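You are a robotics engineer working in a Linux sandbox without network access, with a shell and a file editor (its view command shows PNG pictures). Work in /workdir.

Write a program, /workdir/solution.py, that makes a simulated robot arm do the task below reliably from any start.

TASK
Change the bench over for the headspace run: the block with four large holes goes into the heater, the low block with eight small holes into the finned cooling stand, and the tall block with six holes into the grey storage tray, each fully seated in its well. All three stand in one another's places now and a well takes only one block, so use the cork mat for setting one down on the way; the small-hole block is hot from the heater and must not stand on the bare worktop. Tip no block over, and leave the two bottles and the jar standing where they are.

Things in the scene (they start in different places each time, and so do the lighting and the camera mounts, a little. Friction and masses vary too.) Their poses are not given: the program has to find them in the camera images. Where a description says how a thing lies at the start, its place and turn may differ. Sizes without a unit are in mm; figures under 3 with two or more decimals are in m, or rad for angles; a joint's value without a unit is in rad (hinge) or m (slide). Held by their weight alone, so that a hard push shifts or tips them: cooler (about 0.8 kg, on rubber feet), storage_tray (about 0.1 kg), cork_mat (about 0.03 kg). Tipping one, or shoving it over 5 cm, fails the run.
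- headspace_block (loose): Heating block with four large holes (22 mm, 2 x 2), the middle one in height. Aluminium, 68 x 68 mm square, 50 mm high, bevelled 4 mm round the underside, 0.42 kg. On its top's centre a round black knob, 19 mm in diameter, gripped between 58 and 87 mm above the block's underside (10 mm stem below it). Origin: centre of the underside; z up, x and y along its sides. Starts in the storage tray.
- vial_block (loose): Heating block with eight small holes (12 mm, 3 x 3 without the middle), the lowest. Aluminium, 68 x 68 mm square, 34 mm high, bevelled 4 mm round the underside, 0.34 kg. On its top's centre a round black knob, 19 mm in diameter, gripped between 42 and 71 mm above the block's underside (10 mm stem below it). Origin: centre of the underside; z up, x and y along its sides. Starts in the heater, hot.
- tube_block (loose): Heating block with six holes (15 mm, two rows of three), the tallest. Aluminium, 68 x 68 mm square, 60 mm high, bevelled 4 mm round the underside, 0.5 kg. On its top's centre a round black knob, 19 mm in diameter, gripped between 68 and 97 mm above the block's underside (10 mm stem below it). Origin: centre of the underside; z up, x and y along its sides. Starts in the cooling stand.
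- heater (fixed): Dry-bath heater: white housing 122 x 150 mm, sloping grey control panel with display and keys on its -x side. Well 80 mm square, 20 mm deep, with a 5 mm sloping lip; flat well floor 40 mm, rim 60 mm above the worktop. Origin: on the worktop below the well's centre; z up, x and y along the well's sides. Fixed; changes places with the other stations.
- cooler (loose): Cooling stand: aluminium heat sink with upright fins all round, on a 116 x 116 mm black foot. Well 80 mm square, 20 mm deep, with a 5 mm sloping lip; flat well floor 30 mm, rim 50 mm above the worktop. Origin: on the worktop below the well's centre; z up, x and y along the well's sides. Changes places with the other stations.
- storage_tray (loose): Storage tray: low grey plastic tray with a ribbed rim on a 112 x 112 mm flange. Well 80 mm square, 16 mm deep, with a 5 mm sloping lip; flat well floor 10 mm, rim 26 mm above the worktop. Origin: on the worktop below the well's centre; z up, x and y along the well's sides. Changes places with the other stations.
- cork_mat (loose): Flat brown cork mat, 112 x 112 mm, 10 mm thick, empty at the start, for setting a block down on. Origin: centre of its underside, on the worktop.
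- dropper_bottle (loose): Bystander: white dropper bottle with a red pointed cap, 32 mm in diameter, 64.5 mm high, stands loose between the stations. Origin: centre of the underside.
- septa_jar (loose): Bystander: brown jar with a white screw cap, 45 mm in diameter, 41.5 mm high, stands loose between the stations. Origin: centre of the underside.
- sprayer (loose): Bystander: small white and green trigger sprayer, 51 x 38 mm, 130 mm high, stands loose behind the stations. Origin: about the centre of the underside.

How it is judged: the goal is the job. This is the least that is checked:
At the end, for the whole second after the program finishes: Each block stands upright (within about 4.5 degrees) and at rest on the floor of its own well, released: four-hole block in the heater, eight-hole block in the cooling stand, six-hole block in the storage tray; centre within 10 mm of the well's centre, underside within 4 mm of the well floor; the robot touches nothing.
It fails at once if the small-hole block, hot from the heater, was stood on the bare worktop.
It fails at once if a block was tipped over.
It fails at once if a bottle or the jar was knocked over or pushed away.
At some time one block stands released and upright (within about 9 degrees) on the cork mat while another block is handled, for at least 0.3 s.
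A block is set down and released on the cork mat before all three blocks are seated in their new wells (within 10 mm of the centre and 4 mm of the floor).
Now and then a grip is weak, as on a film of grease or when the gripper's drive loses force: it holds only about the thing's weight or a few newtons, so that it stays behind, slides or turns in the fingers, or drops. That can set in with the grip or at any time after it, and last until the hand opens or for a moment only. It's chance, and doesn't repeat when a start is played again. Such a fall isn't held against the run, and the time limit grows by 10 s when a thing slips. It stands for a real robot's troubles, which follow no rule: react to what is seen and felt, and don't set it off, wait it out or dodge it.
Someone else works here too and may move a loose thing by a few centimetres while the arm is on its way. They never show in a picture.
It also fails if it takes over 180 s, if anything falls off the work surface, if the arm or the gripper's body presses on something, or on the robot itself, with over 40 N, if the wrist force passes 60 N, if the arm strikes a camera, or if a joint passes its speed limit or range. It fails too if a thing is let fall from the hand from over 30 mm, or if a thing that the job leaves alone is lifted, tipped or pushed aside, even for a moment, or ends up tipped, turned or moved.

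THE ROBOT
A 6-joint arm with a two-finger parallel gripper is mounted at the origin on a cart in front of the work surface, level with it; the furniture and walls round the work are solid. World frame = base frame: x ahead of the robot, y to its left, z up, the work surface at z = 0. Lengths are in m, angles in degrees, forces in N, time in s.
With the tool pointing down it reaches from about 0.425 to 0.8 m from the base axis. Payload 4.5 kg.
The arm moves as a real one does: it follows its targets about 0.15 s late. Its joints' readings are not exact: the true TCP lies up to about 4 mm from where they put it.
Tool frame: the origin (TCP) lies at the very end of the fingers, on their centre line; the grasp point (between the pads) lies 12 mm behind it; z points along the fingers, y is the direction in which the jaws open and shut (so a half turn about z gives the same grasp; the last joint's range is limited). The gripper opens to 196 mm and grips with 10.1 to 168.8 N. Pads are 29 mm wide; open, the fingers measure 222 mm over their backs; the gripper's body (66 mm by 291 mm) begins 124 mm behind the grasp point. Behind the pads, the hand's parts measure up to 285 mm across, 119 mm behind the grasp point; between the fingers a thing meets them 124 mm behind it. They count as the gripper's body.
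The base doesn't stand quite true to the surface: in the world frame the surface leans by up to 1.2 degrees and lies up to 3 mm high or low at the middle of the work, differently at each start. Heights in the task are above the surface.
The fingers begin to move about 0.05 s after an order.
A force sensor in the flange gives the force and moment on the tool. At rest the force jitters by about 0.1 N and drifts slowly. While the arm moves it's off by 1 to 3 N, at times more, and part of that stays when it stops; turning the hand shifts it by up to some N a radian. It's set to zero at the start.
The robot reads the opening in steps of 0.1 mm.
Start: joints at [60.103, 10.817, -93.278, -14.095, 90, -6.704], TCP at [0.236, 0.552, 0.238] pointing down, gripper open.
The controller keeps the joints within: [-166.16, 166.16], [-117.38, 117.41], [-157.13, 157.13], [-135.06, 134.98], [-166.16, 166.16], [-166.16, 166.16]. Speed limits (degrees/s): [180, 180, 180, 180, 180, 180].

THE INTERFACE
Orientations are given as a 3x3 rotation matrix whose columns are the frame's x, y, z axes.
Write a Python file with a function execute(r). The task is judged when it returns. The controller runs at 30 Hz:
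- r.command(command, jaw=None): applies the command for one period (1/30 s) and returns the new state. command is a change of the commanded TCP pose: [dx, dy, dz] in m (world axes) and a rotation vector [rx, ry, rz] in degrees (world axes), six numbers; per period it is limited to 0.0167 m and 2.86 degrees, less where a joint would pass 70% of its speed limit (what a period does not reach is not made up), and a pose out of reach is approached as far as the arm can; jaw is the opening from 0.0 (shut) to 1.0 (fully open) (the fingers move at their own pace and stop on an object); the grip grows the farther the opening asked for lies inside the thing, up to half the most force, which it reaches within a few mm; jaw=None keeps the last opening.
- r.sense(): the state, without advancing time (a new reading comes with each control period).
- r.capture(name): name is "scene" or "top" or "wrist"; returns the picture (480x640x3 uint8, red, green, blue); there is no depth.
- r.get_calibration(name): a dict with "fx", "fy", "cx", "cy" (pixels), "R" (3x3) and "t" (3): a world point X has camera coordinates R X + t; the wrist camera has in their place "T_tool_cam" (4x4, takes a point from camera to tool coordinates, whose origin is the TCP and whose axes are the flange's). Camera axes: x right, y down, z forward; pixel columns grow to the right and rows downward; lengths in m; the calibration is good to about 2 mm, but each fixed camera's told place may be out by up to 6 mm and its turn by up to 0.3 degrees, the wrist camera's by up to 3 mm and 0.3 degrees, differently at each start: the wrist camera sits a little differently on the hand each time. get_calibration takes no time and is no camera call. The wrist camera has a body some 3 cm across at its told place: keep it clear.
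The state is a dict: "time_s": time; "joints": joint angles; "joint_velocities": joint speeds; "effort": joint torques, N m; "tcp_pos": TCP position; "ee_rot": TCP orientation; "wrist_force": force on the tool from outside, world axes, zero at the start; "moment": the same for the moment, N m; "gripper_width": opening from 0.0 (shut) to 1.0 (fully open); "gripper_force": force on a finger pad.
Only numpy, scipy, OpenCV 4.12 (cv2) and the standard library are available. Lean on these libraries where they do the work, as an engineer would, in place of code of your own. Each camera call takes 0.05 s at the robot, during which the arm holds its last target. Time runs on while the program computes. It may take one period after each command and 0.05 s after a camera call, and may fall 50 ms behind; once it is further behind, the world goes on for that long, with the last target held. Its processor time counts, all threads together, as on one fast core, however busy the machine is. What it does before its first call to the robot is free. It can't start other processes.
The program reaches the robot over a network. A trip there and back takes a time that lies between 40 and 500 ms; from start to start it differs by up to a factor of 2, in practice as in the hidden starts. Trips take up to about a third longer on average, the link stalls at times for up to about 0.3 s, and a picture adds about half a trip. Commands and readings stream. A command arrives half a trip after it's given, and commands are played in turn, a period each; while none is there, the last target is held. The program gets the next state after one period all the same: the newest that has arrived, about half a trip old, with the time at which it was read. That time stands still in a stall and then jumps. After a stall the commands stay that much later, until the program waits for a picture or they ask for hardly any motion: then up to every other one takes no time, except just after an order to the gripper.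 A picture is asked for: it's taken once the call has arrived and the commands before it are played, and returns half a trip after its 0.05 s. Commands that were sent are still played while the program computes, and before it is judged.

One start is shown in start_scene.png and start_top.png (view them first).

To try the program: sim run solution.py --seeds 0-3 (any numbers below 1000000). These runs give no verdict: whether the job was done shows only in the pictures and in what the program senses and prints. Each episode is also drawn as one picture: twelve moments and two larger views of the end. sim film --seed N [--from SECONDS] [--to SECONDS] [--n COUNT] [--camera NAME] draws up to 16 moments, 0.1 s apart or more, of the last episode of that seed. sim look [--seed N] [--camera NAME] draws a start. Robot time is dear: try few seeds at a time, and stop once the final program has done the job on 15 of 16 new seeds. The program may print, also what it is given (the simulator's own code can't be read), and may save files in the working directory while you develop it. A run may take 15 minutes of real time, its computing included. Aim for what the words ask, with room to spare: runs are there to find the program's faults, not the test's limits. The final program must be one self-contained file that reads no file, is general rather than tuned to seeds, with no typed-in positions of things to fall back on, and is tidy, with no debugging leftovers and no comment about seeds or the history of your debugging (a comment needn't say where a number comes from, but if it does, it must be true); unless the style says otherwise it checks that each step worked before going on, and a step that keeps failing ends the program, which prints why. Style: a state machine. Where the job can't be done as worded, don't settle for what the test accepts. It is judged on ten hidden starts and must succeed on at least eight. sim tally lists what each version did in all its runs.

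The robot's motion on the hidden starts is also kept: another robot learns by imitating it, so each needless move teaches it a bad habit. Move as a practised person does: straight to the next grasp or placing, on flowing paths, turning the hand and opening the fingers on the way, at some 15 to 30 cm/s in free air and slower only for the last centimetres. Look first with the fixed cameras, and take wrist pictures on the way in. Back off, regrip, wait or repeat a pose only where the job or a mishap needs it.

View /workdir/start_scene.png

View /workdir/start_top.png

```bash
cd /workdir; ls -la; sim --help; sim run --help; sim look --help; nproc; python3 -V
```

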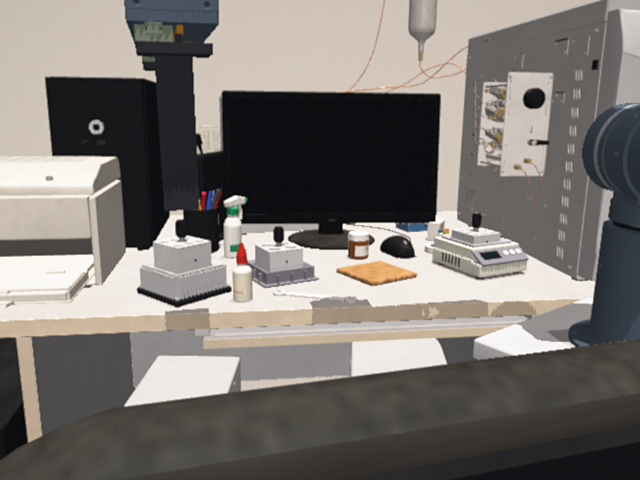

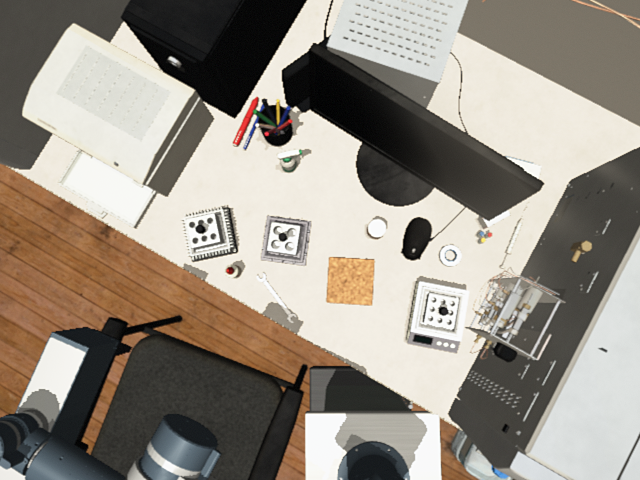

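```text
total 832
drwxr-xr-x  3 agent agent   4096 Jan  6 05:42 .
drwxr-xr-x 23 root  root    4096 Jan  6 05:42 ..
drwxr-xr-x  2 agent agent   4096 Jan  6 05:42 pics
-rw-r--r--  1 agent agent 382751 Jan  1  1970 start_scene.png
-rw-r--r--  1 agent agent 453134 Jan  1  1970 start_top.png
usage: sim [-h] {run,look,film,tally} ...

positional arguments:
  {run,look,film,tally}

options:
  -h, --help            show this help message and exit
usage: sim run [-h] [--seeds SEEDS] [--film] program

positional arguments:
  program

options:
  -h, --help     show this help message and exit
  --seeds SEEDS
  --film
usage: sim look [-h] [--seed SEED] [--camera CAMERA]

options:
  -h, --help       show this help message and exit
  --seed SEED
  --camera CAMERA
4
Python 3.13.15
```

```bash
cd /workdir; mkdir -p d; cat > probe.py <<'E'
import numpy as np, cv2, pickle, time
def execute(r):
    np.set_printoptions(precision=4,suppress=True)
    s=r.sense(); print(s)
    d={'s':s}
    for n in ('top','scene','wrist'):
        c=r.get_calibration(n); print(n,c)
        if 'R' in c: print('pos',-np.array(c['R']).T@np.array(c['t']))
        d[n]=(r.capture(n),c); print(r.sense()['time_s'])
    pickle.dump(d,open('d/p_%d.pkl'%(abs(d['top'][1]['t'][0])*1e6),'wb'))
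E
time sim run probe.py --seeds 0-1; ls d pics; for i in 2 3 4 5 6 7; do sim look --seed $i --camera top; done; ls pics
```

```text
seed 0: ran (2.73 s)
  peaks (forces smoothed over 0.04 s; joint_speed as a share of its limit): {'wrist_N': 0.04, 'joint_speed': 0.0}
  printed:
    {'time_s': 0.0, 'joints': array([ 60.1033,  10.8454, -93.3214, -14.0732,  90.0003,  -6.7039]), 'joint_velocities': array([ 0.021 , -0.0178, -0.0501, -0.038 , -0.0668, -0.0126]), 'effort': array([ -0.158 , -37.7732,  29.113 ,  -8.1607,  -0.0154,   0.0023]), 'tcp_pos': array([0.2361, 0.5511, 0.2377]), 'ee_rot': array([[ 0.3938,  0.9192, -0.0008],
           [ 0.9192, -0.3938, -0.0014],
           [-0.0016, -0.0002, -1.    ]]), 'wrist_force': array([0., 0., 0.]), 'moment': array([-0.    , -0.0007,  0.0004]), 'gripper_force': 0.0, 'gripper_width': 1.0001781170483461}
    top {'fx': 559.0760066308943, 'fy': 559.0760066308943, 'cx': 319.02192196197865, 'cy': 228.2533113144639, 'R': array([[ 0.0027, -1.    , -0.0092],
           [-0.9937, -0.0016, -0.1117],
           [ 0.1116,  0.0095, -0.9937]]), 't': array([0.1192, 0.6073, 1.3051])}
    pos [0.4575 0.1078 1.3658]
    0.3167
    scene {'fx': 581.0179876891656, 'fy': 581.0179876891656, 'cx': 320.5027034750433, 'cy': 244.66993414402282, 'R': array([[-0.6375, -0.7696, -0.0353],
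           [-0.1506,  0.1695, -0.974 ],
           [ 0.7556, -0.6156, -0.224 ]]), 't': array([0.4327, 0.1231, 0.7863])}
    pos [-0.2997  0.7962  0.3113]
    0.7833
    wrist {'fx': 360.96267366129376, 'fy': 360.96267366129376, 'cx': 316.01926704644274, 'cy': 243.878554287752, 'T_tool_cam': array([[-0.0009, -0.982 , -0.1889,  0.0673],
           [ 1.    , -0.0009, -0.    ,  0.0035],
           [-0.0002, -0.1889,  0.982 , -0.2449],
           [ 0.    ,  0.    ,  0.    ,  1.    ]])}
    1.2917
seed 1: ran (2.83 s)
  peaks (forces smoothed over 0.04 s; joint_speed as a share of its limit): {'wrist_N': 0.03, 'joint_speed': 0.0}
  printed:
    {'time_s': 0.0, 'joints': array([ 60.1037,  10.845 , -93.3218, -14.0731,  90.0006,  -6.7035]), 'joint_velocities': array([-0.0026,  0.0217, -0.0238, -0.0291,  0.0487,  0.0426]), 'effort': array([ -0.6002, -37.1358,  29.278 ,  -8.2208,  -0.036 ,   0.0052]), 'tcp_pos': array([0.2361, 0.5511, 0.2377]), 'ee_rot': array([[ 0.3938,  0.9192, -0.0008],
           [ 0.9192, -0.3938, -0.0014],
           [-0.0016, -0.0002, -1.    ]]), 'wrist_force': array([0., 0., 0.]), 'moment': array([0.008 , 0.0053, 0.003 ]), 'gripper_force': 0.0, 'gripper_width': 1.0001781170483461}
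    top {'fx': 559.0760066308943, 'fy': 559.0760066308943, 'cx': 319.02192196197865, 'cy': 228.2533113144639, 'R': array([[-0.0192, -0.9998,  0.0064],
           [-0.9973,  0.0187, -0.0711],
           [ 0.071 , -0.0077, -0.9974]]), 't': array([0.1143, 0.5727, 1.3238])}
    pos [0.4793 0.1138 1.3604]
    0.35
    scene {'fx': 581.0179876891656, 'fy': 581.0179876891656, 'cx': 320.5027034750433, 'cy': 244.66993414402282, 'R': array([[-0.6148, -0.7887,  0.006 ],
           [-0.1872,  0.1386, -0.9725],
           [ 0.7662, -0.599 , -0.2328]]), 't': array([0.4723, 0.1426, 0.7773])}
    pos [-0.2785  0.8183  0.3169]
    0.775
    wrist {'fx': 360.96267366129376, 'fy': 360.96267366129376, 'cx': 316.01926704644274, 'cy': 243.878554287752, 'T_tool_cam': array([[-0.0009, -0.982 , -0.1889,  0.0673],
           [ 1.    , -0.0009, -0.    ,  0.0035],
           [-0.0002, -0.1889,  0.982 , -0.2449],
           [ 0.    ,  0.    ,  0.    ,  1.    ]])}
    1.3833
2 run
d:
p_114313.pkl
p_119200.pkl

pics:
picture: /workdir/pics/look_1.png
picture: /workdir/pics/look_2.png
picture: /workdir/pics/look_3.png
picture: /workdir/pics/look_4.png
picture: /workdir/pics/look_5.png
picture: /workdir/pics/look_6.png
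look_1.png
look_2.png
look_3.png
look_4.png
look_5.png
look_6.png

real	0m9.433s
user	0m0.029s
sys	0m0.009s
```

```bash
cd /workdir; cat > m.py <<'E'
import cv2,numpy as np,pickle,glob
ims=[cv2.imread(f'pics/look_{i}.png') for i in range(1,7)]
print(ims[0].shape)
ims=[cv2.resize(i[110:400,140:520],None,fx=2,fy=2,interpolation=cv2.INTER_CUBIC) for i in ims]
cv2.imwrite('v.png',np.vstack([np.hstack(ims[i:i+2]) for i in (0,2,4)]))
o=[]
for f in glob.glob('d/p_*'):
    d=pickle.load(open(f,'rb')); o.append(np.hstack([d[n][0][...,::-1] for n in('top','scene','wrist')]))
cv2.imwrite('v2.png',np.vstack(o))
E
python3 m.py
```

View /workdir/v.png

View /workdir/v2.png

```text
(480, 640, 3)
```

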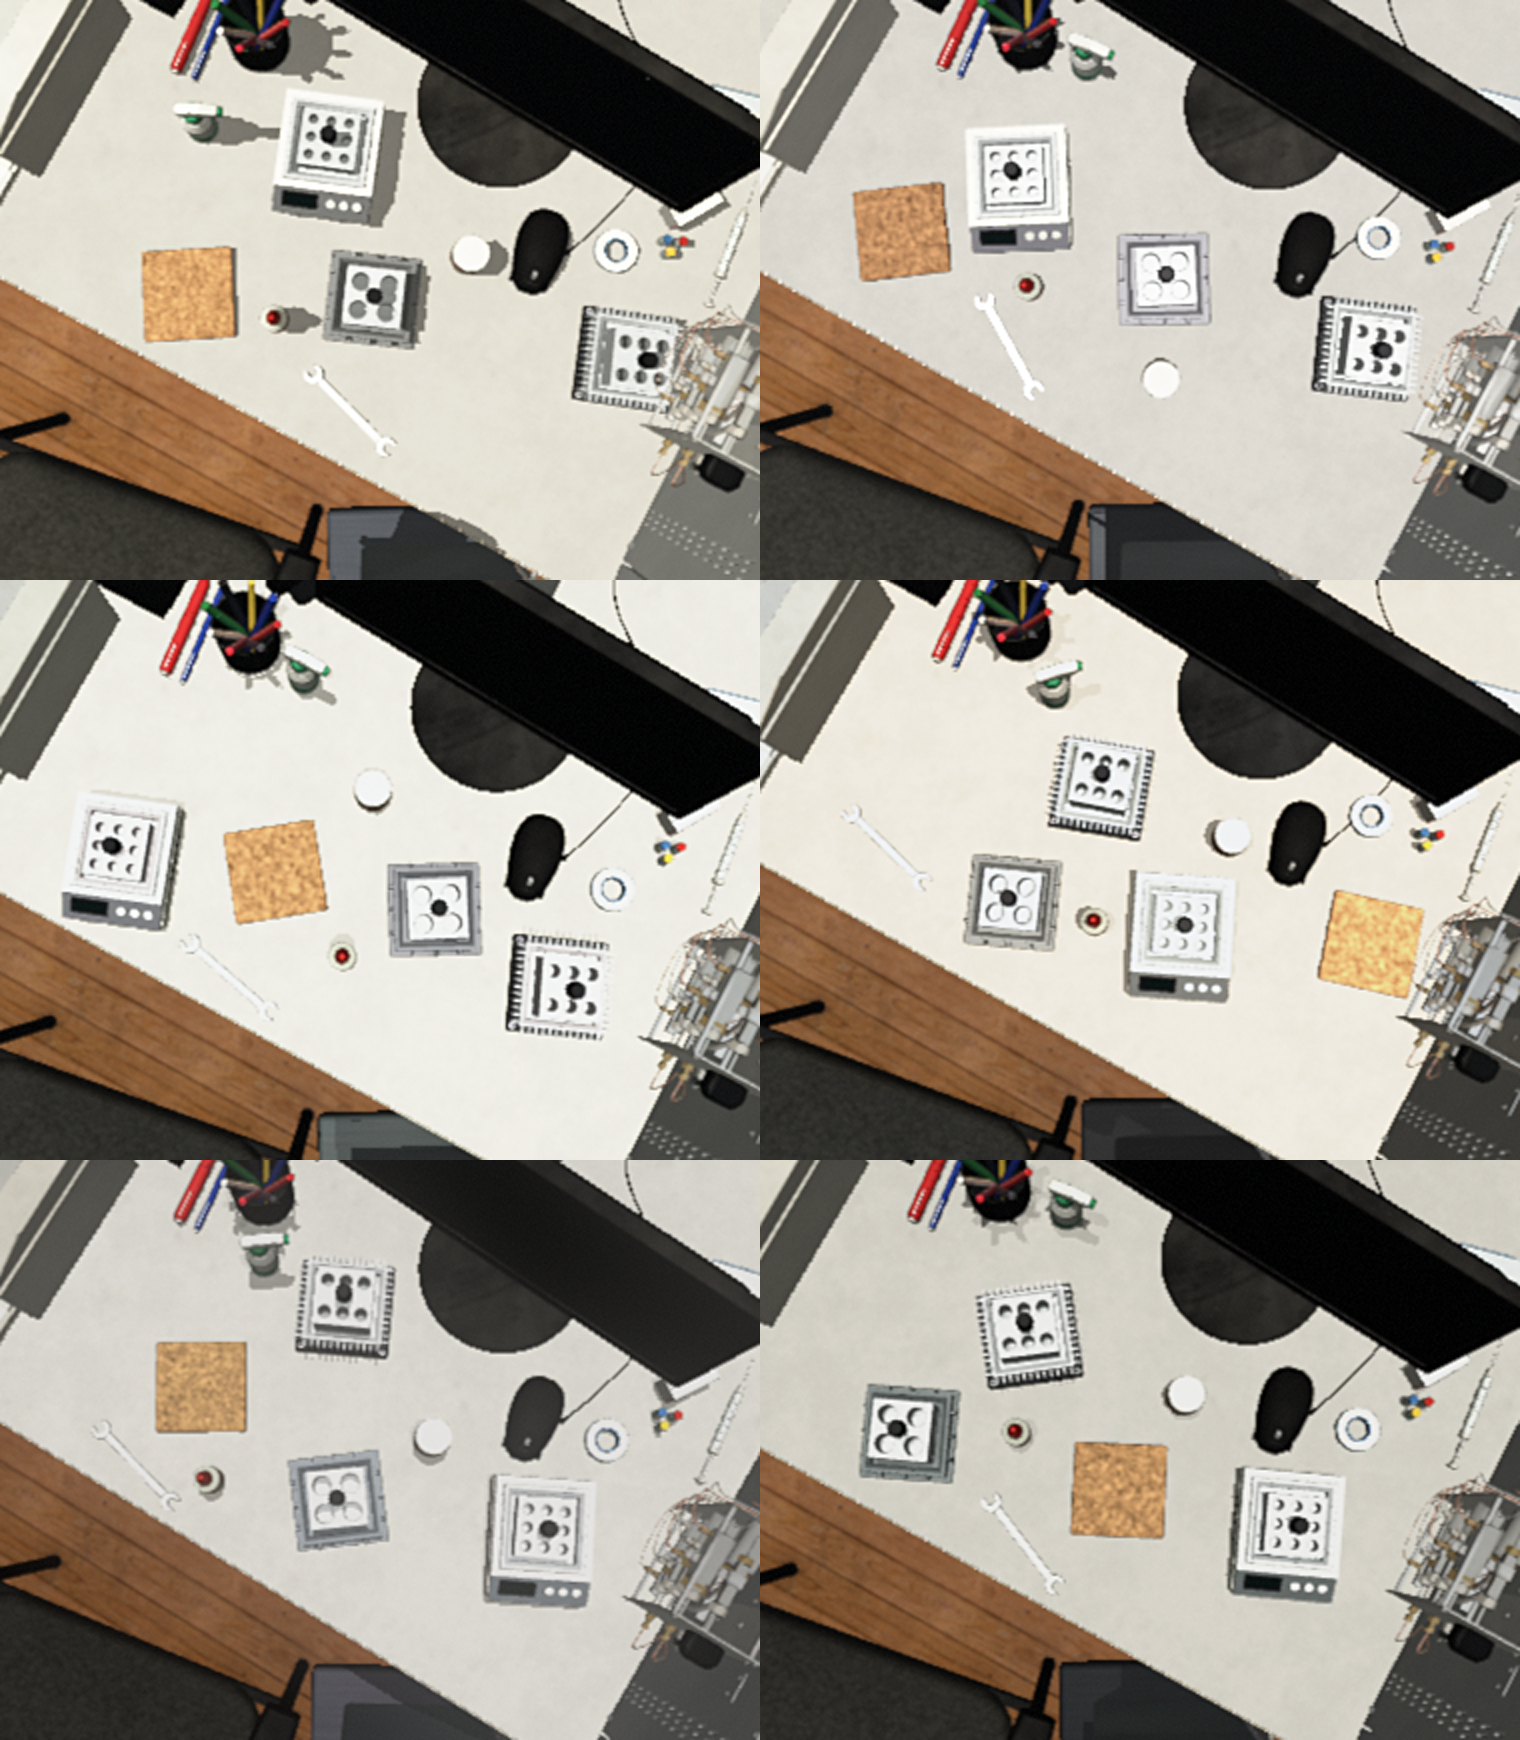

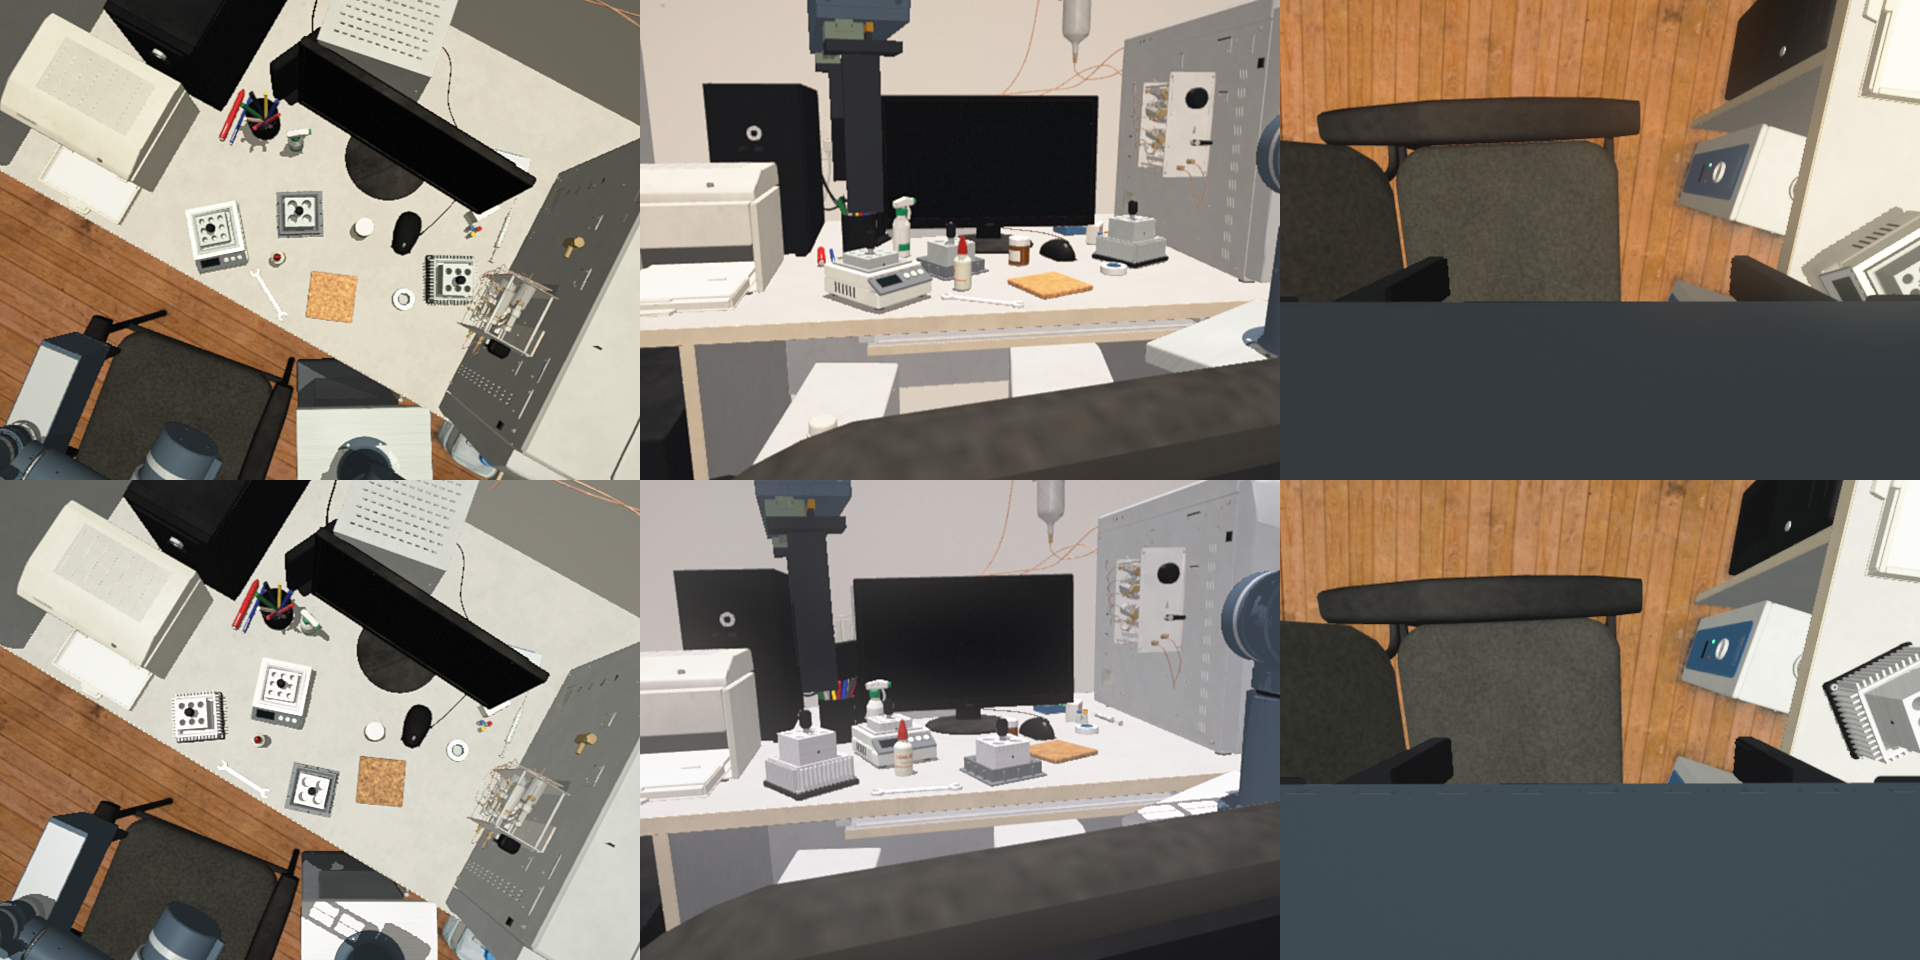

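```bash
cd /workdir; cat > m.py <<'E'
import cv2,numpy as np,pickle,glob
np.set_printoptions(precision=3,suppress=True)
d=pickle.load(open('d/p_119200.pkl','rb'))
def ray(n,u,v):
    c=d[n][1]; return -c['R'].T@c['t'], c['R'].T@np.array([(u-c['cx'])/c['fx'],(v-c['cy'])/c['fy'],1])
def tri(a,b):
    o,u=ray('top',*a);p,v=ray('scene',*b);s=np.linalg.lstsq(np.c_[u,-v],p-o,rcond=None)[0];return o+s[0]*u,p+s[1]*v
def pl(n,u,v,z=0):
    o,w=ray(n,u,v);return o+w*(z-o[2])/w[2]
print('mon R',tri((533,183),(458,96)));print('mon L',tri((305,40),(240,96)))
print('gc knob',tri((497,350),(557,98)))
print('gc base',pl('top',440,400),pl('top',560,172),pl('scene',600,281))
print('mouse',pl('top',406,235),'pen',pl('top',265,130,.05),'printer',pl('top',200,110),pl('top',140,195))
print('cooler',pl('top',460,280,.127),'heater',pl('top',211,228,.11))
a=cv2.resize(d['top'][0][220:420,400:620,::-1],None,fx=4,fy=4,interpolation=cv2.INTER_CUBIC)
b=cv2.resize(d['scene'][0][0:200,420:640,::-1],None,fx=4,fy=4,interpolation=cv2.INTER_CUBIC)
cv2.imwrite('v.png',np.hstack([a,b]))
E
python3 m.py
```

View /workdir/v.png

```text
mon R (array([ 0.661, -0.285,  0.326]), array([ 0.576, -0.349,  0.334]))
mon L (array([0.919, 0.144, 0.377]), array([0.87 , 0.064, 0.351]))
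gc knob (array([ 0.349, -0.215,  0.3  ]), array([ 0.278, -0.254,  0.319]))
gc base [ 0.202 -0.167  0.   ] [ 0.752 -0.476  0.   ] [ 0.154 -0.21   0.   ]
mouse [ 0.595 -0.092  0.   ] pen [0.844 0.252 0.05 ] printer [0.911 0.422 0.   ] [0.693 0.565 0.   ]
cooler [ 0.483 -0.191  0.127] heater [0.599 0.364 0.11 ]
```

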